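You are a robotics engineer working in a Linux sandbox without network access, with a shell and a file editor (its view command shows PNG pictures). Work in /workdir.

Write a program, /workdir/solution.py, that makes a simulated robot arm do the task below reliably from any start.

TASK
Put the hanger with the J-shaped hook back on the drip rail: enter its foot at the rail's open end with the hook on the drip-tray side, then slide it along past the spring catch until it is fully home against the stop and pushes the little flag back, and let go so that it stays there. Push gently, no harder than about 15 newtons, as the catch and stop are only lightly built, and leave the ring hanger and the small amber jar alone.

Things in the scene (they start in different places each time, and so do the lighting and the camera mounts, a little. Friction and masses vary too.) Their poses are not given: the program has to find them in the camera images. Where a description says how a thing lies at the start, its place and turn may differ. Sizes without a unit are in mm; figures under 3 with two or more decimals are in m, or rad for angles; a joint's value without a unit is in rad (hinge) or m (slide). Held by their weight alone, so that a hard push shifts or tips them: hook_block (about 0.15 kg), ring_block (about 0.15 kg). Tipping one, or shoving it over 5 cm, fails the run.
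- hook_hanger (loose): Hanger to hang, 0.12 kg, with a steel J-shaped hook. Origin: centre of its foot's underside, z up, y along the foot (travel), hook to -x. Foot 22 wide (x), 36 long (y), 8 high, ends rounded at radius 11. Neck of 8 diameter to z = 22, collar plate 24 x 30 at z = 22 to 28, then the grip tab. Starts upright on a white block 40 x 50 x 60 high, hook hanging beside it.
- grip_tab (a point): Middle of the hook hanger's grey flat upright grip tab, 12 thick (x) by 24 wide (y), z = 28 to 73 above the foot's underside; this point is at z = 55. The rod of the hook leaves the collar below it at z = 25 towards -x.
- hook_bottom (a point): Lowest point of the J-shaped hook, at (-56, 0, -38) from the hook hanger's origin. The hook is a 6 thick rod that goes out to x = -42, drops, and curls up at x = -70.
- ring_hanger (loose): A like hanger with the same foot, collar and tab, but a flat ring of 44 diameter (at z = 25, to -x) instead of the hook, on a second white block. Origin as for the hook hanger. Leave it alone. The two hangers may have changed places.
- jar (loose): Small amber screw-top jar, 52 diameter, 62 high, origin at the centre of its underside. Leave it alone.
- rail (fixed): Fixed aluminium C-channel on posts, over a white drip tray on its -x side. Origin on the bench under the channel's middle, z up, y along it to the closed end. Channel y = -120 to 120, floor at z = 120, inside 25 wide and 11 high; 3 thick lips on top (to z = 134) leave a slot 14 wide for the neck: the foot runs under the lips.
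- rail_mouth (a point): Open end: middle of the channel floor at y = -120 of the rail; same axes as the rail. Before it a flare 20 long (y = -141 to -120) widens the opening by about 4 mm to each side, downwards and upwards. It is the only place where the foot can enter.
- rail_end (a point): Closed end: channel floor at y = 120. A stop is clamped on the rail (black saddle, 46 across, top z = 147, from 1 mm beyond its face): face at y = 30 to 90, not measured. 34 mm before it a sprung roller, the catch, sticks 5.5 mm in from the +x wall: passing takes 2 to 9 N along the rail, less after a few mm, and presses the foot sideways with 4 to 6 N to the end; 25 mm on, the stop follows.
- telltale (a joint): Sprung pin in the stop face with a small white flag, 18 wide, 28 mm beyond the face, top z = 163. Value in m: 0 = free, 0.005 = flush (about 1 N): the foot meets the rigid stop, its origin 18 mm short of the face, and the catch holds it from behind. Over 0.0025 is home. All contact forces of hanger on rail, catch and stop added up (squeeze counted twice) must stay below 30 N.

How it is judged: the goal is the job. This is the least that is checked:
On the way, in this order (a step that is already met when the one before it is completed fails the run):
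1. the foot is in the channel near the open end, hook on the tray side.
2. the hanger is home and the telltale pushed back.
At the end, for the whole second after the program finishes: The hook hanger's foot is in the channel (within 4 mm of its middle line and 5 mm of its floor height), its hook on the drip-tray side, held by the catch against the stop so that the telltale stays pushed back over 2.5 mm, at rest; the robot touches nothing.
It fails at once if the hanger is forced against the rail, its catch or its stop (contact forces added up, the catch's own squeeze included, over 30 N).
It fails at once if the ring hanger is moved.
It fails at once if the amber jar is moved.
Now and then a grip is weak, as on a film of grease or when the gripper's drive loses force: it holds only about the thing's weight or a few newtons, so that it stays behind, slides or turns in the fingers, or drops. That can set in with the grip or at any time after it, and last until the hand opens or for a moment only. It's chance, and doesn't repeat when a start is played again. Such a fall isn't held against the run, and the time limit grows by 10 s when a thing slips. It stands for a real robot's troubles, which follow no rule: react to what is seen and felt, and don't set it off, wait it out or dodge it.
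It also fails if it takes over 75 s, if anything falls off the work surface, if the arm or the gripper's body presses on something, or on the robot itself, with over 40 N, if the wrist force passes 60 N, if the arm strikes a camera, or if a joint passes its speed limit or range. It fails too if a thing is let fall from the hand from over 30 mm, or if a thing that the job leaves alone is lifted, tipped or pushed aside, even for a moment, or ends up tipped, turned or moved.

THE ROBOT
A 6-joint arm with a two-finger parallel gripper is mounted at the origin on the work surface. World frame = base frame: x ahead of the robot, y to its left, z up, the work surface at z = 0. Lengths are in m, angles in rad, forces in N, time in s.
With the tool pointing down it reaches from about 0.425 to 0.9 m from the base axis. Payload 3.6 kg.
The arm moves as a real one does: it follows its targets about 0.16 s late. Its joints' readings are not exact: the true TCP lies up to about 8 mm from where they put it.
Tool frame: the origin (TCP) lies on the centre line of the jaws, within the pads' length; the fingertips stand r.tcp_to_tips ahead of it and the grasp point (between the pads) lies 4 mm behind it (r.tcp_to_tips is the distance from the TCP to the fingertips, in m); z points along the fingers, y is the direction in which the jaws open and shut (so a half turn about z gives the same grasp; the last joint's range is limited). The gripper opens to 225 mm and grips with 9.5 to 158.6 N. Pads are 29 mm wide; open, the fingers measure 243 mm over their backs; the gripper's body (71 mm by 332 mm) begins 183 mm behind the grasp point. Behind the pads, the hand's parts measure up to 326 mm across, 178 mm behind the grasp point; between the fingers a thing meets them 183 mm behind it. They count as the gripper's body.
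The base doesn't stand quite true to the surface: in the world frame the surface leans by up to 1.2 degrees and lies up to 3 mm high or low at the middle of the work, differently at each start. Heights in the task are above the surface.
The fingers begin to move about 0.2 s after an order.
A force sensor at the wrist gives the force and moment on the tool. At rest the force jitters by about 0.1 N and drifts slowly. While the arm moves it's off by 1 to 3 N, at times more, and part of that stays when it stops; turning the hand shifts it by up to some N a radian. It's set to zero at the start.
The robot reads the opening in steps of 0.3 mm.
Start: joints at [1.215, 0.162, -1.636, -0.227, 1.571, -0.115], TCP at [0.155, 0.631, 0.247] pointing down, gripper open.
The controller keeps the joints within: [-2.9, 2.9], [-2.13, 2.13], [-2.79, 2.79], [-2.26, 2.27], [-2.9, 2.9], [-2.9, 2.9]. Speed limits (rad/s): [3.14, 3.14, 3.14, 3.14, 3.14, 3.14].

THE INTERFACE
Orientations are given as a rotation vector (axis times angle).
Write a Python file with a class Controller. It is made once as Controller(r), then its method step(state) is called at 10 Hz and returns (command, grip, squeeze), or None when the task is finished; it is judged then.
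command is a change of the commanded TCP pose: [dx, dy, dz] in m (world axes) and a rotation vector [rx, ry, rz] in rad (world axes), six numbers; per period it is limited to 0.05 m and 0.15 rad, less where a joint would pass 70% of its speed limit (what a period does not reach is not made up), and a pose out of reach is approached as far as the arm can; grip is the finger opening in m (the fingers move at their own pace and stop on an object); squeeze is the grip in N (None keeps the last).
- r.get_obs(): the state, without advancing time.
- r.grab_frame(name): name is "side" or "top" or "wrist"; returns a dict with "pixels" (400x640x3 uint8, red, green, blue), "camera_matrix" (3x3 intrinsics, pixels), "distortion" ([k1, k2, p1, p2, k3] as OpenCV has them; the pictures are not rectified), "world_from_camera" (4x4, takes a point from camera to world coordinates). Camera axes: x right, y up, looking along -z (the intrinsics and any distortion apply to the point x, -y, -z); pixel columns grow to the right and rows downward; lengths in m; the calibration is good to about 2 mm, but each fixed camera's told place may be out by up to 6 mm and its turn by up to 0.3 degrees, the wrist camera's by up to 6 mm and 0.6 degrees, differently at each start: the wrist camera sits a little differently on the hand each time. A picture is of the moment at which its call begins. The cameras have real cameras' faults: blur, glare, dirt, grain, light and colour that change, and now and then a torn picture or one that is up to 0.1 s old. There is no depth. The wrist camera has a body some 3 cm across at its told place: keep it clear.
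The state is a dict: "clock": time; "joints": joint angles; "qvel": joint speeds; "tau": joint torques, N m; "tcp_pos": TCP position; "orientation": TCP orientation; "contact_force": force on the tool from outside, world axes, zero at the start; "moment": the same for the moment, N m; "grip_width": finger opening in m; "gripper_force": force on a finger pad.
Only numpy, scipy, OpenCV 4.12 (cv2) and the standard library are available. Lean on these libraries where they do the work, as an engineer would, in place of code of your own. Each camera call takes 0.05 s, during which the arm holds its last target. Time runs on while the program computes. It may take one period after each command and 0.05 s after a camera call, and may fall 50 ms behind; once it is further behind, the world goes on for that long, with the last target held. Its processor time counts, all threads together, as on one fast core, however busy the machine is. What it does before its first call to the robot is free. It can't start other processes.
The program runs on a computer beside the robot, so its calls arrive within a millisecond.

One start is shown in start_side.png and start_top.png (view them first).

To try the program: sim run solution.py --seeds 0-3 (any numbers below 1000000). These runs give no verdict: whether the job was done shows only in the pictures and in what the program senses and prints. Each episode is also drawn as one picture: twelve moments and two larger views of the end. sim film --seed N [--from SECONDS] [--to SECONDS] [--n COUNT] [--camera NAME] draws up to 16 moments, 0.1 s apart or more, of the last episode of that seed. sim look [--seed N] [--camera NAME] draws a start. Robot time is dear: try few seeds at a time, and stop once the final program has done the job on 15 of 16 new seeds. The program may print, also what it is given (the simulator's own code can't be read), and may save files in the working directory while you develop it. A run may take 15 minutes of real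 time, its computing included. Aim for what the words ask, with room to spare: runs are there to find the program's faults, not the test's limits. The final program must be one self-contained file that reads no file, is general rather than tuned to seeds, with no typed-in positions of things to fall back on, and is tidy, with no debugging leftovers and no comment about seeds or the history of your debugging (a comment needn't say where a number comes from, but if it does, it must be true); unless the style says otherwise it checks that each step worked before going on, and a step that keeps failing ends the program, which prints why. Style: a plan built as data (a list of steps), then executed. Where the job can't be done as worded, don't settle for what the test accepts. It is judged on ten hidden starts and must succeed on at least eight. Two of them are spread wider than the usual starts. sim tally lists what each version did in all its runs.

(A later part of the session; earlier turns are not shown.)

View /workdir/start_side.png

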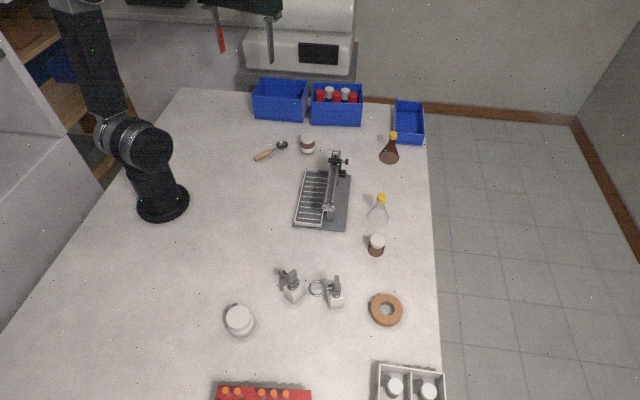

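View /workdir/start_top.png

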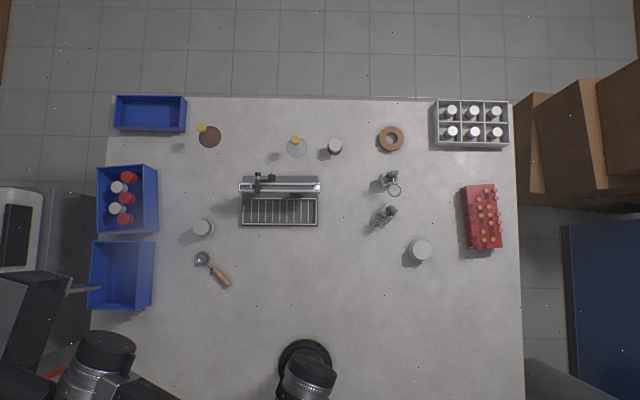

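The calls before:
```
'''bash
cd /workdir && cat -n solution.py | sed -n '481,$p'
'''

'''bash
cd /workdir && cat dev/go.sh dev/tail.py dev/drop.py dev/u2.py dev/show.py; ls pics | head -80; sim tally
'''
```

```text
   481	
   482	def bearing(T):
   483	    """Direction of the arm's plane, which passes 75 mm beside the base axis, when the tool is at T."""
   484	    return np.arctan2(T[1, 3], T[0, 3]) - np.arcsin(min(0.075 / norm(T[:2, 3]), 1))
   485	
   486	
   487	def wrist_turn(T):
   488	    """The last joint's angle, near enough, for a tool pose that points down."""
   489	    return (bearing(T) - np.arctan2(T[1, 0], T[0, 0]) + np.pi) % (2 * np.pi) - np.pi
   490	
   491	
   492	def within_wrist_range(T):
   493	    """A tool pose with the camera on its left or far side, turned back as far as the last joint needs."""
   494	    angle = (wrist_turn(T) + 1.5 * np.pi) % (2 * np.pi) - 1.5 * np.pi
   495	    return T @ pose(rotvec=Z * max(-2.8 - angle, 0))
   496	
   497	
   498	class Arm:
   499	    """Motion and sensing. Whatever takes time is a generator of one command per period."""
   500	
   501	    def __init__(self, robot):
   502	        self.robot = robot
   503	        self.state = robot.get_obs()
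   504	        self.target = self.tool
   505	        self.opening, self.squeeze = self.state["grip_width"], SQUEEZE
   506	        self.mount = None   # the wrist camera's pose on the tool
   507	        self.force_zero = np.zeros(3)
   508	        self.mount_error = WORLD
   509	        self.carrying = False
   510	        self.lost_at = None
   511	
   512	    @property
   513	    def tool(self):
   514	        return pose(self.state["tcp_pos"], self.state["orientation"])
   515	
   516	    @property
   517	    def force(self):
   518	        return self.state["contact_force"] - self.force_zero
   519	
   520	    def look(self):
   521	        """A wrist picture, with the camera's pose corrected for how it really sits on the hand."""
   522	        self.state = self.robot.get_obs()
   523	        view = View(self.robot.grab_frame("wrist"))
   524	        view.tool, view.hand = self.tool, hand_solids(self.state["grip_width"])
   525	        view.camera = view.tool @ self.mount
   526	        return view
   527	
   528	    def calibrate_camera(self):
   529	        """Find the wrist camera's mounting error from where it sees the open hand; returns the fit's share."""
   530	        self.state = self.robot.get_obs()
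   531	        hand, tool = hand_shape(self.state["grip_width"]), self.tool
   532	        views = [View(self.robot.grab_frame("wrist"), channel_weights=(0, 0.5, 0.5)) for _ in range(2)]
   533	        for view in views:
   534	            view.tool = tool
   535	        _, T = search(views, hand, [tool @ shift(z=z) for z in (-4, 0, 4)], grid(9, 1, tool.T[:2, :3]))[0]
   536	        error, share = fit(views, hand, inv(tool) @ T, (3, 3, 3, 0.4, 0.4, 0.4), WORLD,
   537	                           (6, 4, 3, 2, 2, 1.5), on_tool=True)
   538	        self.mount = inv(error) @ inv(tool) @ views[0].camera
   539	        self.mount_error = error
   540	        return share
   541	
   542	    def send(self, T):
   543	        command = np.r_[T[:3, 3] - self.target[:3, 3], rotvec(T @ inv(self.target))]
   544	        self.target = T
   545	        yield command, self.opening, self.squeeze
   546	        if self.carrying and self.state["grip_width"] < 8 * MM:
   547	            self.carrying, self.lost_at = False, self.state["tcp_pos"][:2]
   548	            raise Dropped("the hanger has left the fingers")
   549	
   550	    def wait(self, periods):
   551	        for _ in range(periods):
   552	            yield from self.send(self.target)
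   553	
   554	    def feel(self, T, speed, guard):
   555	        """A smooth straight move that stops if the force changes by more than guard; returns whether it did."""
   556	        start, force = self.target, self.force
   557	        travel, spin = T[:3, 3] - start[:3, 3], rotvec(T @ inv(start))
   558	        seconds = max(1.5 * norm(travel) / speed, 1.2 * np.sqrt(norm(travel) / speed), 1.3 * norm(spin), 0.2)
   559	        for u in np.r_[np.linspace(0, 1, int(np.ceil(seconds * 10)) + 1)[1:], [1] * (2 if guard < np.inf else 0)]:
   560	            u = u * u * (3 - 2 * u)
   561	            between = pose(rotvec=u * spin) @ start
   562	            between[:3, 3] = start[:3, 3] + u * travel
   563	            yield from self.send(between)
   564	            if norm(self.force - force) > guard:
   565	                yield from self.send(pose(-MM * unit(travel)) @ self.tool)
   566	                yield from self.wait(3)
   567	                return True
   568	        return False
   569	
   570	    def move(self, T, speed=0.45, settle=4, guard=np.inf):
   571	        touched = yield from self.feel(T, speed, guard)
   572	        require(not touched, "the hand ran into something")
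   573	        yield from self.wait(settle)
   574	        if settle >= 4 and norm(offset(self.tool, self.target)[:3]) > 6:  # out of reach
   575	            self.target = self.tool
   576	
   577	    def swing(self, T, **how):
   578	        """A move between poses that point down, turning the way that keeps the last joint in range."""
   579	        spin = wrist_turn(self.target) - wrist_turn(T)
   580	        if abs(spin) > 2:
   581	            half = pose(rotvec=Z * spin / 2) @ self.target
   582	            half[:3, 3] = (self.target[:3, 3] + T[:3, 3]) / 2
   583	            yield from self.move(half, settle=0)
   584	        yield from self.move(T, **how)
   585	
   586	    def rise(self, height, **how):
   587	        """Straight up until the TCP is at least that high (m)."""
   588	        if self.target[2, 3] < height - MM:
   589	            yield from self.move(pose((height - self.target[2, 3]) * Z) @ self.target, **how)
   590	
   591	    def zero_force(self):
   592	        readings = []
   593	        for _ in range(3):
   594	            yield from self.wait(1)
   595	            readings.append(self.state["contact_force"])
   596	        self.force_zero = np.mean(readings, axis=0)
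   597	
   598	    def set_jaws(self, opening, squeeze=SQUEEZE):
   599	        """Open or shut (mm) and wait until the fingers have stopped."""
   600	        self.opening, self.squeeze = opening * MM, squeeze
   601	        self.carrying = False
   602	        yield from self.wait(3)
   603	        for _ in range(25):
   604	            before = self.state["grip_width"]
   605	            yield from self.wait(1)
   606	            if abs(self.state["grip_width"] - before) < 0.4 * MM:
   607	                break
   608	
   609	
   610	# ---------------------------------------------------------------- the job
   611	
   612	class Job:
   613	    """What is known about the scene, and the actions that the plan's steps call."""
   614	
   615	    def __init__(self, arm):
   616	        self.arm = arm
   617	        self.rail = None        # pose of the rail
   618	        self.face = None        # y of the stop's face on the rail, mm
   619	        self.spots = []         # places that may hold a hanger
   620	        self.candidates = []    # (score, pose) of what looked like the hook hanger
   621	        self.hanger = None      # pose of the hook hanger where it was last seen standing free
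   622	        self.held = None        # pose of the hook hanger in the tool frame
   623	        self.fallen = None      # its pose if it lies on the bench
   624	        self.rest = None        # and the way it rests there
   625	        self.flip = WORLD       # which of the two like grips on it suits the last joint
   626	        self.room = None        # map of the clear room on the bench
   627	        self.along = BEFORE_MOUTH           # y on the rail to which the foot has been sent
   628	        self.line = np.zeros(3)             # where the channel's middle has been felt to be
   629	        self.bias = np.zeros(3)             # added to the command against the joints' friction
   630	        self.slips = 0          # pictures in a row in which the hanger lagged
   631	        self.doubt = 0          # mm by which the foot's place along the rail may be out
   632	
   633	    # ---- finding things
   634	
   635	    def survey(self):
   636	        top, side = (View(self.arm.robot.grab_frame(name)) for name in ("top", "side"))
   637	        score, self.rail = rough_rail(top)
   638	        self.spots = hanger_spots(top, side, self.rail)
   639	        self.room = clearance(top, self.rail)
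   640	        yield from self.arm.wait(1)
   641	        require(score > 0.3, "no rail in the top picture")
   642	        require(self.spots, "no hanger in the fixed cameras' pictures")
   643	
   644	    def calibrate(self):
   645	        yield from self.arm.move(self.rail @ shift(0, -25, 250) @ DOWN)
   646	        require(self.arm.calibrate_camera() > 0.5, "the pads cannot be made out in the wrist picture")
   647	
   648	    def measure_rail(self):
   649	        yield from self.arm.wait(1)
   650	        views = [self.arm.look() for _ in range(2)]
   651	        poses = [self.rail @ shift(z=z) @ turn(Z, a) for z in (-8, 0, 8) for a in (-1.5, 0, 1.5)]
   652	        _, T = search(views, RAIL, poses, grid(30, 2), every=3)[0]
   653	        T, share = fit(views, RAIL, T, (10, 10, 10, 1.5, 1.5, 3), reaches=(4, 3, 3, 2, 1.5))
   654	        require(share > 0.6, "the rail cannot be made out in the wrist picture")
   655	        self.rail = T
   656	        places = [self.rail @ shift(y=y) for y in range(30, 91, 10)]
   657	        match, T = search(views, STOP, places, grid(5, 0.5, [T[:3, 1]]))[0]
   658	        require(match > 0.15, "the stop cannot be made out on the rail")
   659	        T, _ = fit(views, STOP, T, (1, 5, 0.5, 0.01, 0.01, 0.01))
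   660	        self.face = offset(self.rail, T)[1]
   661	        self.arm.target = self.arm.tool
   662	
   663	    def on_bench(self, spot, height):
   664	        """A pose over the spot, square to the bench (on which the rail stands), height mm above it."""
   665	        x, y, _ = apply(inv(self.rail), np.r_[spot, height * MM]) / MM
   666	        return self.rail @ shift(x, y, height)
   667	
   668	    def find_hanger(self):
   669	        """Look at the spots from a slant, from which hook and ring are easily told apart. A clear
   670	        match is taken at once; a fair one only after a few views have shown nothing better."""
   671	        for looks in itertools.count():
   672	            best = max((match for match, _ in self.candidates), default=0)
   673	            if best > 0.33 or (best > 0.22 and looks >= 2) or not self.spots:
   674	                break
   675	            yield from self.arm.swing(pose([*self.spots[0], 0.1]) @ turn(X, -22) @ DOWN @ shift(-45, -15, -130))
   676	            view = self.arm.look()
   677	            places = [self.on_bench(spot, BLOCK_HEIGHT) for spot in self.spots]
   678	            shown = [i for i, T in enumerate(places) if i == 0 or view.shows(grid(50, 50) + apply(T, 0.025 * Z)).all()]
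   679	            for i in shown:
   680	                match, T = fit_resting(view, HOOK, places[i])
   681	                if match > 0.17 and match > fit_resting(view, RING, T)[0]:
   682	                    self.candidates.append((match, T))
   683	                    if match > 0.33:
   684	                        break
   685	            self.spots = [spot for k, spot in enumerate(self.spots) if k not in shown or k > i]
   686	        require(self.candidates, "none of the things seen is the hook hanger")
   687	        self.candidates.sort(key=lambda candidate: candidate[0])
   688	        _, self.hanger = self.candidates.pop()
   689	
   690	    def close_views(self, stations):
   691	        self.arm.opening = JAW_GAP * MM
   692	        views = []
   693	        for station in stations:
   694	            yield from self.arm.swing(station, settle=5)
   695	            views.append(self.arm.look())
   696	        return views
   697	
   698	    def measure_hanger(self):
   699	        """Two views a diagonal step apart give the height as well as the place."""
   700	        yield from self.arm.rise(self.hanger[2, 3] + 100 * MM, speed=0.25, settle=0)
   701	        aside = max((self.hanger @ shift(x, -70, 110) for x in (-94, 66)), key=lambda T: norm(T[:2, 3]))
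   702	        views = yield from self.close_views(within_wrist_range(T @ DOWN) for T in (aside, self.hanger @ shift(z=95)))
   703	        near = self.on_bench(self.hanger[:2, 3], BLOCK_HEIGHT) @ turn(Z, offset(self.rail, self.hanger)[5])
   704	        _, T = search(views, HOOK, [near @ turn(Z, a) for a in range(-6, 7, 2)], grid(9, 1.5, (X, Y, Z)))[0]
   705	        T, _ = fit(views, HOOK, T, (10, 10, 5, 0.5, 0.5, 10), near, (3, 2, 2, 1.5))
   706	        require(score(views, HOOK, T) > max(0.2, score(views, RING, T)), "from close by this is not the hook hanger")
   707	        self.hanger = T
   708	
   709	    def see_held(self, height_doubt=1.5):
   710	        """Where the hanger is in the fingers: (pose on the tool, score). It is centred by the jaws,
   711	        but can have slid down or along them and turned about their axis."""
   712	        view = self.arm.look()
   713	        T, share = fit([view], HOOK, self.held, (0.05, 3, height_doubt, 2, 0.05, 0.05),
   714	                       reaches=(3, 2, 2, 1.5), on_tool=True)
   715	        best = T, score([view], HOOK, view.tool @ T)
   716	        if share < 0.7:
   717	            was = view.tool @ self.held
   718	            poses = [was @ shift(z=50 - drop) @ turn(X, a) @ shift(z=-50)
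   719	                     for drop in range(0, 36, 7) for a in range(-12, 13, 4)]
   720	            for _, T in search([view], HOOK, poses, grid(12, 1, [was[:3, 1]]))[:2]:
   721	                T, _ = fit([view], HOOK, inv(view.tool) @ T, (0.05, 3, 6, 3, 0.05, 0.05),
   722	                           reaches=(3, 2, 2, 1.5), on_tool=True)
   723	                match = score([view], HOOK, view.tool @ T)
   724	                if match > best[1] + 0.05:
   725	                    best = T, match
   726	        return best
   727	
   728	    def has_slipped(self, seen):
   729	        _, along, up, tilt, _, _ = np.abs(offset(self.held, seen))
   730	        return along > 2 or up > 3 or tilt > 2.5
   731	
   732	    def follow_slip(self):
   733	        """If two pictures agree that the hanger has moved in the fingers, note its new pose and return True."""
   734	        for _ in range(2):
   735	            seen, match = self.see_held()
   736	            if match < 0.12 or not self.has_slipped(seen):
   737	                return False
   738	        self.held = seen
   739	        return True
   740	
   741	    def lags_in_rail(self):
   742	        """Whether the hanger looks left behind in the fingers, as the rail would make it slip."""
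   743	        view = self.arm.look()
   744	        was = view.tool @ self.held
   745	        as_held, _ = search([view], HOOK_IN_RAIL, [was], grid(1.5, 0.5, [was[:3, 1]]))[0]
   746	        lagging = [was @ shift(y=-12) @ turn(X, a) for a in (0, -3, -6)]
   747	        return as_held + 0.07 < search([view], HOOK_IN_RAIL, lagging, grid(9, 1, [was[:3, 1]]))[0][0]
< truncated lines 268-333 >
...  """Move the foot along the rail to y = goal at up to speed (mm per period). Returns whether
   814	        a push of until_push stopped it on the way.
   815	
   816	        A joint that reverses sticks for a while and takes the foot off its line, so the advance
   817	        waits while the foot is astray. In contact the arm does not close that error by itself,
   818	        so a bias is built up on the command. A touch on the channel moves the line itself."""
   819	        arm, across = self.arm, np.array([1, 0, 1])
   820	        for _ in range(120):
   821	            force, foot = arm.force @ self.rail[:3, :3], self.foot()
   822	            if -force[1] > until_push:
   823	                return True
   824	            if self.along >= goal:
   825	                return False
   826	            require(norm(force) < PUSH_LIMIT, "the foot is stuck")
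   827	            catch = CATCH_FORCE if foot[1] > self.face + CATCH - 3 - self.doubt else 0
   828	            rubbing = across * (force - np.clip(force, (-TOUCH - catch, 0, -TOUCH), (TOUCH, 0, TOUCH)))
   829	            self.line = np.where(rubbing > 0, np.maximum(self.line, foot + 0.9), self.line)
   830	            self.line = np.where(rubbing < 0, np.minimum(self.line, foot - 0.9), self.line)
   831	            astray = across * (foot - self.line)
   832	            if norm(force) > 3.5:
   833	                self.bias = np.clip(self.bias - 0.3 * (astray - np.clip(astray, -0.25, 0.25)), -7, 7)
   834	            else:
   835	                self.bias = 0.6 * self.bias
   836	            pace = np.clip(min(1.6 - 1.2 * norm(astray), 1 - norm(rubbing) / 4), 0.05, 1)
   837	            self.along = min(goal, self.along + speed * pace)
   838	            x, _, z = self.line + self.bias - 0.3 * astray
   839	            yield from arm.send(self.foot_at(self.along, x, z))
   840	            if foot[1] < OVER_TRAY:
   841	                require(not self.follow_slip(), "the hanger slid in the fingers")
   842	            else:
   843	                self.slips = self.slips + 1 if self.lags_in_rail() else 0
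   844	                require(self.slips < 2, "the hanger slid in the fingers")
   845	        raise StepFailed("the foot does not get on")
   846	
   847	    def enter(self):
   848	        yield from self.slide(OVER_TRAY, 2)
   849	        yield from self.slide(IN_CHANNEL, 4)
   850	
   851	    def run_to_catch(self):
   852	        yield from self.slide(self.face + CATCH - self.doubt, 5)
   853	
   854	    def pass_catch(self):
   855	        """If the hanger's place in the fingers is in doubt, the stop may come early: go slowly."""
   856	        yield from self.slide(self.face + PAST_RAMP, 1.5)
   857	        yield from self.slide(self.face + HOME - 3.5, 0.6 if self.doubt else 1.5, until_push=6)
   858	
   859	    def push_home(self):
   860	        yield from self.arm.wait(1)
   861	        drag = np.clip(-self.arm.force @ self.rail[:3, 1], 1, 3.5)
   862	        stopped = yield from self.slide(self.face + HOME + 5 + self.doubt, 0.25, until_push=drag + HOME_PUSH)
   863	        require(stopped, "the stop was not felt")
   864	        yield from self.arm.wait(1)
   865	
   866	    def let_go(self):
   867	        yield from self.arm.set_jaws(JAW_GAP)
   868	        yield from self.arm.rise(self.arm.target[2, 3] + 50 * MM, speed=0.2, settle=0)
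   869	        yield from self.arm.move(self.rail @ shift(0, self.face - 60, 225) @ DOWN, speed=0.2)
   870	
   871	    def check_home(self):
   872	        yield from self.arm.wait(1)
   873	        views = [self.arm.look() for _ in range(2)]
   874	        rail, _ = fit(views, RAIL, self.rail, (3, 3, 1, 0.1, 0.2, 0.2))
   875	        stop, _ = fit(views, SADDLE, rail @ shift(y=self.face), (0.3, 0.3, 0.3, 0.01, 0.01, 0.01))
   876	        _, flag = search(views, FLAG, [stop @ shift(y=2.5)], grid(5, 0.25, [stop[:3, 1]]))[0]
   877	        pushed = offset(stop, flag)[1]
   878	        require(pushed > 3.2, f"the flag stands only {pushed:.1f} mm back")
   879	        print(f"The hanger is home: the flag stands {pushed:.1f} mm back.")
   880	
   881	    # ---- after trouble
   882	
   883	    def withdraw(self):
   884	        """Let go of whatever is held and draw back along the fingers; the hanger is to be found afresh."""
   885	        yield from self.arm.set_jaws(JAW_GAP)
   886	        yield from self.arm.move(self.arm.target @ shift(z=-55), speed=0.2, settle=0)
   887	        yield from self.arm.rise(0.22, settle=0)
   888	        self.spots, self.candidates = [self.hanger[:2, 3]], []
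   889	
   890	    def put_back(self):
   891	        """Lower the hanger until it stands on its block, and open the hand to take it afresh."""
   892	        yield from self.arm.feel(self.hanger @ inv(self.held), speed=0.02, guard=3)
   893	        yield from self.arm.set_jaws(JAW_GAP)
   894	
   895	    def back_out(self):
   896	        retreat = (BEFORE_MOUTH - 3 - self.foot()[1]) * MM * self.rail[:3, 1]
   897	        yield from self.arm.move(pose(retreat) @ self.arm.tool, speed=0.05)
   898	
   899	    def regrasp(self):
   900	        """In the channel the hanger stands by itself: let go, see where it is, and take it again."""
   901	        arm, y = self.arm, min(self.along, self.face + HOME)
   902	        behind = 22 if arm.carrying else 50
   903	        yield from arm.set_jaws(JAW_GAP)
   904	        views = [arm.look() for _ in range(2)]
   905	        places = [self.rail @ shift(self.line[0] + x, y + dy, FLOOR) for x in (-1.5, 0) for dy in range(3, -behind, -5)]
   906	        _, T = search(views, HOOK_IN_RAIL, places, grid(2.5, 0.5, [self.rail[:3, 1]]))[0]
   907	        standing = self.rail @ shift(self.line[0], min(offset(self.rail, T)[1], self.face + HOME), FLOOR)
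   908	        grip = standing @ shift(z=GRASP_HEIGHT) @ DOWN
   909	        if self.foot()[2] > 30:
   910	            yield from arm.move(grip @ shift(z=-45), speed=0.2, settle=0)
   911	        yield from arm.move(grip, speed=0.1, guard=6, settle=2)
   912	        yield from arm.zero_force()
   913	        yield from self.grip_upright(standing)
   914	        arm.force_zero = arm.force_zero - WEIGHT * Z
   915	        _, self.along, on_floor = self.foot()
   916	        self.line[2], self.bias, self.slips, self.doubt = on_floor + 1.2, np.zeros(3), 0, 6
   917	
   918	    def look_for_fallen(self):
   919	        """Look down on where the hanger was lost. It may still stand on its block."""
   920	        arm, spot = self.arm, self.arm.lost_at
   921	        require(spot is not None, "it has not been in the hand")
   922	        yield from arm.rise(0.25, settle=0)
   923	        arm.opening = 0.22
   924	        yield from arm.swing(pose([*(spot - (0, 0.06)), 0.27]) @ DOWN, settle=8)
   925	        view = arm.look()
   926	        self.spots, self.candidates = [self.hanger[:2, 3]], []
   927	        standing, _ = fit_resting(view, HOOK, self.on_bench(self.spots[0], BLOCK_HEIGHT))
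   928	        require(standing < 0.3, "it is still on its block")
   929	        shown = view.shows(np.dstack([BENCH, 0 * REACHABLE]).reshape(-1, 3)).reshape(REACHABLE.shape)
   930	        ignore = ~shown | under_rail(self.rail) | (norm(BENCH - spot, axis=2) > 0.25)
   931	        best = 0
   932	        for place in peaks_of(dark_things(view, 0.025, ignore), 6):
   933	            for rest in RESTS:
   934	                match, T = fit_resting(view, HOOK, self.on_bench(place, 0), rest.pose, tilt=4)
   935	                print('   fallen',place,RESTS.index(rest) if 0 else rest.width,round(match,2))
   936	                if match > best:
   937	                    best, self.fallen, self.rest = match, T, rest
   938	            if best > 0.35:
   939	                break
   940	        require(best > 0.25, "no hanger rests on the open bench near where it was lost")
   941	
   942	    def clear_patch(self):
   943	        """A pose on clear bench from which a quarter turn stands a lying hanger as it stood on its block."""
   944	        reach, distance = norm(BENCH, axis=2), norm(BENCH - self.hanger[:2, 3], axis=2) / MM
   945	        merit = (np.minimum(self.room, 110) - 0.05 * distance) * ((reach > 0.5) & (reach < 0.72))
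   946	        at = np.unravel_index(merit.argmax(), merit.shape)
   947	        print('patch',BENCH[at],self.room[at])
   948	        require(self.room[at] > 70, "there is no clear patch of bench")
   949	        return self.on_bench(BENCH[at], 0) @ turn(Z, offset(self.rail, self.hanger)[5]) @ self.rest.pose
   950	
   951	    def grip_fallen(self, grip):
   952	        """Close in slowly, as a fingertip may meet the bench, and shut on the tab."""
   953	        yield from self.arm.feel(self.fallen @ grip @ self.flip, speed=0.02, guard=3)
   954	        yield from self.shut_on_tab(self.rest.width)
   955	        self.held = inv(self.arm.tool) @ self.fallen
   956	
   957	    def pick_up_fallen(self):
   958	        goal = self.hanger if self.rest.regrip is None else self.clear_patch()
   959	        self.flip = min((WORLD, turn(Z, 180)), key=lambda flip: max(
   960	            abs(wrist_turn(T @ self.rest.grip @ flip)) for T in (self.fallen, goal)))
   961	        grip = self.rest.grip @ self.flip
   962	        above = pose((0.155 - (self.fallen @ grip)[2, 3]) * Z) @ self.fallen @ grip
   963	        views = yield from self.close_views([pose(0.03 * Z) @ above @ shift(-70, 50, 0), above])
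   964	        _, T = search(views, HOOK, [self.fallen], grid(9, 1.5, (X, Y, Z)))[0]
   965	        T, _ = fit(views, HOOK, T, (10, 10, 10, 4, 4, 4), reaches=(4, 3, 2, 2, 1.5))
   966	        print('close',score(views, HOOK, T),offset(self.fallen,T),offset(self.rail,T@shift(z=45))[2],(inv(self.rail)@T)[2,:3])
   967	        require(score(views, HOOK, T) > 0.2, "the fallen hanger cannot be made out from close by")
   968	        self.fallen = T
   969	        yield from self.arm.move(pose(0.008 * Z) @ T @ grip, speed=0.06, guard=3, settle=0)
   970	        yield from self.grip_fallen(self.rest.grip)
   971	        yield from self.arm.rise(0.22, speed=0.3, settle=0)
   972	
   973	    def change_grip(self):
   974	        """A hanger that lay on its side is laid on a clear patch and taken again at a slant."""
   975	        if self.rest.regrip is None:
   976	            return
   977	        arm, down = self.arm, self.clear_patch() @ inv(self.held)
   978	        yield from arm.swing(pose(0.19 * Z) @ down, speed=0.3, settle=0)
   979	        yield from arm.move(pose(0.012 * Z) @ down, speed=0.25, settle=2)
   980	        yield from arm.feel(pose(-0.008 * Z) @ down, speed=0.02, guard=2.5)
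   981	        self.fallen = arm.tool @ self.held
   982	        yield from arm.set_jaws(JAW_GAP)
   983	        yield from arm.move(pose(0.01 * Z) @ self.fallen @ self.rest.regrip @ self.flip, speed=0.1, settle=2)
   984	        yield from self.grip_fallen(self.rest.regrip)
   985	        yield from arm.rise(0.23, speed=0.3, settle=0)
   986	
   987	    def stand_up(self):
   988	        arm = self.arm
   989	        yield from arm.swing(self.hanger @ shift(z=130) @ inv(self.held), speed=0.3, settle=0)
   990	        yield from arm.move(self.hanger @ shift(z=12) @ inv(self.held), speed=0.2, settle=2)
   991	        touched = yield from arm.feel(self.hanger @ shift(z=-12) @ inv(self.held), speed=0.02, guard=2.5)
   992	        require(touched, "the block was not felt under the foot")
   993	
   994	
   995	# A step that works is followed by the next in the list, or by the one named in `then`. One that
   996	# fails is followed by `fallback`, or by `if_dropped` if the hanger has left the fingers.
   997	Step = collections.namedtuple("Step", "name action fallback if_dropped then", defaults=[None] * 3)
   998	DONE = "done"
   999	FIND = "find the hook hanger"
  1000	SEARCH = "look for the fallen hanger"
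  1001	REGRASP = "regrasp in the rail"
  1002	WITHDRAW = "let go and withdraw"
  1003	
  1004	PLAN = [
  1005	    Step("survey the bench", Job.survey, "survey the bench"),
  1006	    Step("calibrate the wrist camera", Job.calibrate, "calibrate the wrist camera"),
  1007	    Step("measure the rail", Job.measure_rail, "measure the rail"),
  1008	    Step(FIND, Job.find_hanger, SEARCH),
  1009	    Step("measure the hanger", Job.measure_hanger, FIND),
  1010	    Step("grasp the tab", Job.grasp, WITHDRAW),
  1011	    Step("lift it off the block", Job.lift, "put it back on the block", WITHDRAW),
  1012	    Step("carry it to the rail", Job.carry, "carry it to the rail", SEARCH),
  1013	    Step("line up with the mouth", Job.line_up, "line up with the mouth", SEARCH),
  1014	    Step("enter the channel", Job.enter, "back out of the mouth", SEARCH),
  1015	    Step("slide to the catch", Job.run_to_catch, REGRASP, REGRASP),
  1016	    Step("pass the catch", Job.pass_catch, REGRASP, REGRASP),
  1017	    Step("push it home", Job.push_home, REGRASP, REGRASP),
  1018	    Step("let go", Job.let_go),
  1019	    Step("check that it is home", Job.check_home, REGRASP, then=DONE),
  1020	    # Reached only after a failure.
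  1021	    Step("put it back on the block", Job.put_back, if_dropped=WITHDRAW, then="grasp the tab"),
  1022	    Step("back out of the mouth", Job.back_out, if_dropped=SEARCH, then="line up with the mouth"),
  1023	    Step(REGRASP, Job.regrasp, REGRASP, then="slide to the catch"),
  1024	    Step(SEARCH, Job.look_for_fallen, FIND),
  1025	    Step("pick it up from the bench", Job.pick_up_fallen, SEARCH, SEARCH),
  1026	    Step("change the grip", Job.change_grip, SEARCH, SEARCH),
  1027	    Step("stand it on its block", Job.stand_up, WITHDRAW, SEARCH),
  1028	    Step(WITHDRAW, Job.withdraw, then=FIND),
  1029	]
  1030	TRIES = 4
  1031	
  1032	
  1033	class Controller:
  1034	    def __init__(self, r):
  1035	        self.arm = Arm(r)
  1036	        self.job = Job(self.arm)
  1037	        self.commands = self.execute(PLAN)
  1038	
  1039	    def step(self, state):
  1040	        self.arm.state = state
  1041	        return next(self.commands, None)
  1042	
  1043	    def execute(self, plan):
  1044	        names = [step.name for step in plan]
  1045	        failures = collections.Counter()
  1046	        name = names[0]
  1047	        while name != DONE:
  1048	            step = plan[names.index(name)]
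  1049	            try:
  1050	                yield from step.action(self.job)
  1051	                name = step.then or names[names.index(name) + 1]
  1052	            except StepFailed as failure:
  1053	                print(f"{self.arm.state['clock']:.1f} s, {step.name}: {failure}.")
  1054	                failures[step.name] += 1
  1055	                name = step.if_dropped if isinstance(failure, Dropped) else step.fallback
  1056	                if name is None or failures[step.name] >= TRIES:
  1057	                    print(f"Giving up: cannot {step.name}.")
  1058	                    return
```

```text
cd /workdir; cat solution.py $2 dev/tail.py > dev/run.py; sim run dev/run.py --seeds $1 | grep -v "drawn, picture\|printed:" | sed 's/(forces smoothed.*limit)//'

# ======== dev logging
import pickle,time,sys
np.set_printoptions(precision=2,suppress=True,linewidth=200)
LOG=[];FR=[];EV=[];CUR=[''];CT=[None]
_fit=fit
def fit(views,shape,start,*a,**k):
    T,sh=_fit(views,shape,start,*a,**k)
    nm=[n for n in ('HOOK','RING','RAIL','STOP','SADDLE','FLAG') if globals().get(n) is shape]
    EV.append('%.1f %-22s %s %s d=%s %.2f'%(CT[0].arm.state['clock'],CUR[0][:22],nm,offset(WORLD,T) if not k.get('on_tool') or not nm else offset(inv(DOWN),T),offset(start,T),sh))
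    return T,sh
class Rob:
    def __init__(s,r): s.r=r;s.tcp_to_tips=r.tcp_to_tips
    def get_obs(s): return s.r.get_obs()
    def grab_frame(s,n):
        o=s.r.get_obs();f=s.r.grab_frame(n);g=dict(f);g.update(obs=o,name=n,tag=CUR[0]);FR.append(g);return f
def _wrap(st):
    def act(job):
        CUR[0]=st.name;TL.append('%s@%.1f'%(st.name[:6],job.arm.state['clock']))
        return (yield from st.action(job))
    return st._replace(action=act)
TL=[]
PLAN=[_wrap(s) for s in PLAN]
_C=Controller
class Controller(_C):
    def __init__(s,r): CT[0]=s;super().__init__(Rob(r))
    def step(s,st):
        j=s.job;LOG.append(dict(st=dict(st),tag=CUR[0],target=s.arm.target,zero=s.arm.force_zero,rail=j.rail,held=j.held,face=j.face,line=getattr(j,'line',0*X),bias=getattr(j,'bias',0*X),mount=s.arm.mount_error))
        try: c=super().step(st)
        except Exception:
            import traceback;print(traceback.format_exc());c=None
        if c is None or (st['clock']>72 and len(LOG)%10==0):
            name='%05d'%(abs(FR[0]['world_from_camera'][:3,3].sum())*1e6%1e5)
            pickle.dump((len(FR),LOG,EV),open(f'data/r_{name}.pkl','wb'))
            for k in range(0,len(FR) if c is None else 0,30): pickle.dump(FR[k:k+30],open(f'data/f_{name}_{k}.pkl','wb'))
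            if c is None:
                F=[(l['st']['contact_force']-l['zero'])@l['rail'][:3,:3] for l in LOG if l['tag'][:5] in('enter','slide','push ','pass ')]
                print('ID',name,'| max|F|',(np.min(F,0),np.max(F,0),LOG[-1]['line']) if F else None,'|',' '.join(TL))
        return c
_carry=Job.carry
def carry(self):
    if not hasattr(self,'dropped'):
        self.dropped=1;a=self.arm
        over=self.foot_at(BEFORE_MOUTH-3,z=70)
        yield from a.rise(over[2,3],speed=.25,settle=0)
        u=.35+.65*(abs(self.rail[0,3])*1e4%1);T=a.target.copy();T[:3,3]=(1-u)*T[:3,3]+u*over[:3,3]
        yield from a.move(T,speed=.3,settle=0)
        a.carrying=False;a.opening=.016
        yield from a.wait(6)
        a.opening=0;a.carrying=True
        yield from a.wait(15)
    yield from _carry(self)
PLAN=[s._replace(action=carry) if s.action is _carry else s for s in PLAN]
import sys;sys.path.insert(0,'.')
from solution import *
import pickle,time,glob
np.set_printoptions(precision=2,suppress=True,linewidth=200)
def load(n):
    FR,LOG,EV=pickle.load(open(f'data/r_{n}.pkl','rb'))
    if isinstance(FR,int): FR=sum((pickle.load(open(f'data/f_{n}_{k}.pkl','rb')) for k in range(0,FR,30)),[])
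    return FR,LOG,EV
def mv(f,M):
    v=View(f);o=f['obs'];F=v.tool=pose(o['tcp_pos'],o['orientation']);v.hand=hand_solids(o['grip_width']);v.camera=F@inv(M)@inv(F)@v.camera;return v
def P(s): return pose(np.array(s[:3])*MM,np.array(s[3:])*DEG)
def draw(v,items,size=120,k=4,centre=None,h=None):
    h=h or size
    uvs=[v.project(apply(T,v.edges(s,T)[0])) for s,T in items]
    c=centre if centre is not None else (uvs[0].mean(0) if len(uvs[0]) else (320,200))
    x=int(np.clip(c[0]-size/2,0,640-size));y=int(np.clip(c[1]-h/2,0,400-h))
    im=cv2.resize(v.rgb[y:y+h,x:x+size,::-1],None,fx=k,fy=k,interpolation=cv2.INTER_CUBIC)
    for uv,(s,T) in zip(uvs,items):
        for p,pol in zip(uv,v.edges(s,T)[2]): cv2.circle(im,tuple(np.round(((p-[x,y]+.5)*k-.5)*16).astype(int).tolist()),14,(0,255,0) if pol else (255,128,0),-1,cv2.LINE_AA,4)
    return im
def sheet(ims,n,name='pics/m.png'):
    ims=list(ims)
    while len(ims)%n: ims.append(ims[0]*0)
    cv2.imwrite(name,np.vstack([np.hstack(ims[i:i+n]) for i in range(0,len(ims),n)]))
import sys;sys.path.insert(0,'.')
from solution import *
import pickle
np.set_printoptions(precision=2,suppress=True,linewidth=200)
FR,LOG,EV=pickle.load(open(f'data/r_{sys.argv[1]}.pkl','rb'))
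a,b=(float(sys.argv[3]),float(sys.argv[4])) if len(sys.argv)>3 else (0,999)
if 'e' in sys.argv[2]: print('\n'.join(e for e in EV if a<=float(e.split()[0])<=b))
if 'f' in sys.argv[2]:
  for l in LOG:
    s=l['st']
    if l['held'] is not None and a<=s['clock']<=b:
        T=pose(s['tcp_pos'],s['orientation']);R=l['rail']@shift(0,l['face']-18,121.5)
        print('%.2f %-6s'%(s['clock'],l['tag'][:6]),offset(R,l['target']@l['held'])[:3],offset(R,T@l['held'])[:3],l['line'][::2],l['bias'][::2],'F',(s['contact_force']-l['zero'])@R[:3,:3],'%.1f %.0f'%(s['grip_width']*1e3,s['gripper_force']))
film_23_1.png
film_23_2.png
film_23_3.png
film_23_4.png
film_25_1.png
film_25_2.png
film_27_1.png
film_27_2.png
film_31_1.png
film_31_2.png
film_31_3.png
film_31_4.png
film_3_0.png
film_43_10.png
film_43_11.png
film_43_12.png
film_43_13.png
film_43_14.png
film_43_15.png
film_43_16.png
film_43_5.png
film_43_6.png
film_43_7.png
film_43_8.png
film_43_9.png
film_55_10.png
film_55_11.png
film_55_12.png
film_55_13.png
film_55_2.png
film_55_3.png
film_55_4.png
film_55_5.png
film_55_6.png
film_55_7.png
film_55_8.png
film_55_9.png
film_59_1.png
film_59_2.png
film_59_3.png
film_59_4.png
film_60_3.png
film_61_7.png
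film_75_14.png
film_75_15.png
film_75_16.png
film_75_17.png
film_75_18.png
film_75_19.png
film_75_20.png
film_75_21.png
film_75_22.png
film_75_23.png
film_75_24.png
film_75_25.png
film_75_26.png
film_75_27.png
film_79_1.png
film_79_2.png
film_79_3.png
film_79_4.png
look_1.png
look_10.png
look_11.png
look_12.png
look_13.png
look_14.png
look_2.png
look_3.png
look_4.png
look_5.png
look_6.png
look_7.png
look_8.png
look_9.png
m.png
m2.png
part_0_4.png
part_1_4.png
version 1, dev/probe0.py: 2 runs, on seeds 0-1; peak wrist force 0 N, highest fall 0 mm, largest shift of a thing to be left alone 0 mm
version 2, dev/probe1.py: 1 runs, on seeds 0; peak wrist force 6 N, highest fall 0 mm, largest shift of a thing to be left alone 0 mm
version 3, dev/probe2.py: 16 runs, on seeds 0-15; peak wrist force 0 N, highest fall 0 mm, largest shift of a thing to be left alone 0 mm
version 4, dev/run_g.py: 4 runs, on seeds 1-4; peak wrist force 6 N, highest fall 0 mm, largest shift of a thing to be left alone 0 mm
version 5, dev/run.py: 2 runs, on seeds 1-2; peak wrist force 10 N, highest fall 0 mm, largest shift of a thing to be left alone 2 mm
version 6, dev/run.py: 2 runs, on seeds 1-2; peak wrist force 14 N, highest fall 0 mm, largest shift of a thing to be left alone 0 mm
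version 7, dev/run.py: 4 runs, on seeds 1-4; peak wrist force 20 N, highest fall 0 mm, largest shift of a thing to be left alone 0 mm
version 8, dev/run.py: 12 runs, on seeds 5-16; peak wrist force 4 N, highest fall 0 mm, largest shift of a thing to be left alone 0 mm
version 9, dev/run.py: 12 runs, on seeds 2-13; peak wrist force 12 N, highest fall 0 mm, largest shift of a thing to be left alone 0 mm
version 10, dev/run.py: 4 runs, on seeds 1-4; peak wrist force 52 N, highest fall 130 mm, largest shift of a thing to be left alone 50 mm
version 11, dev/run.py: 16 runs, on seeds 3,7,14-27; peak wrist force 12 N, highest fall 0 mm, largest shift of a thing to be left alone 0 mm
version 12, dev/run.py: 4 runs, on seeds 1-4; peak wrist force 16 N, highest fall 134 mm, largest shift of a thing to be left alone 53 mm
The program as it stands hasn't run.
```

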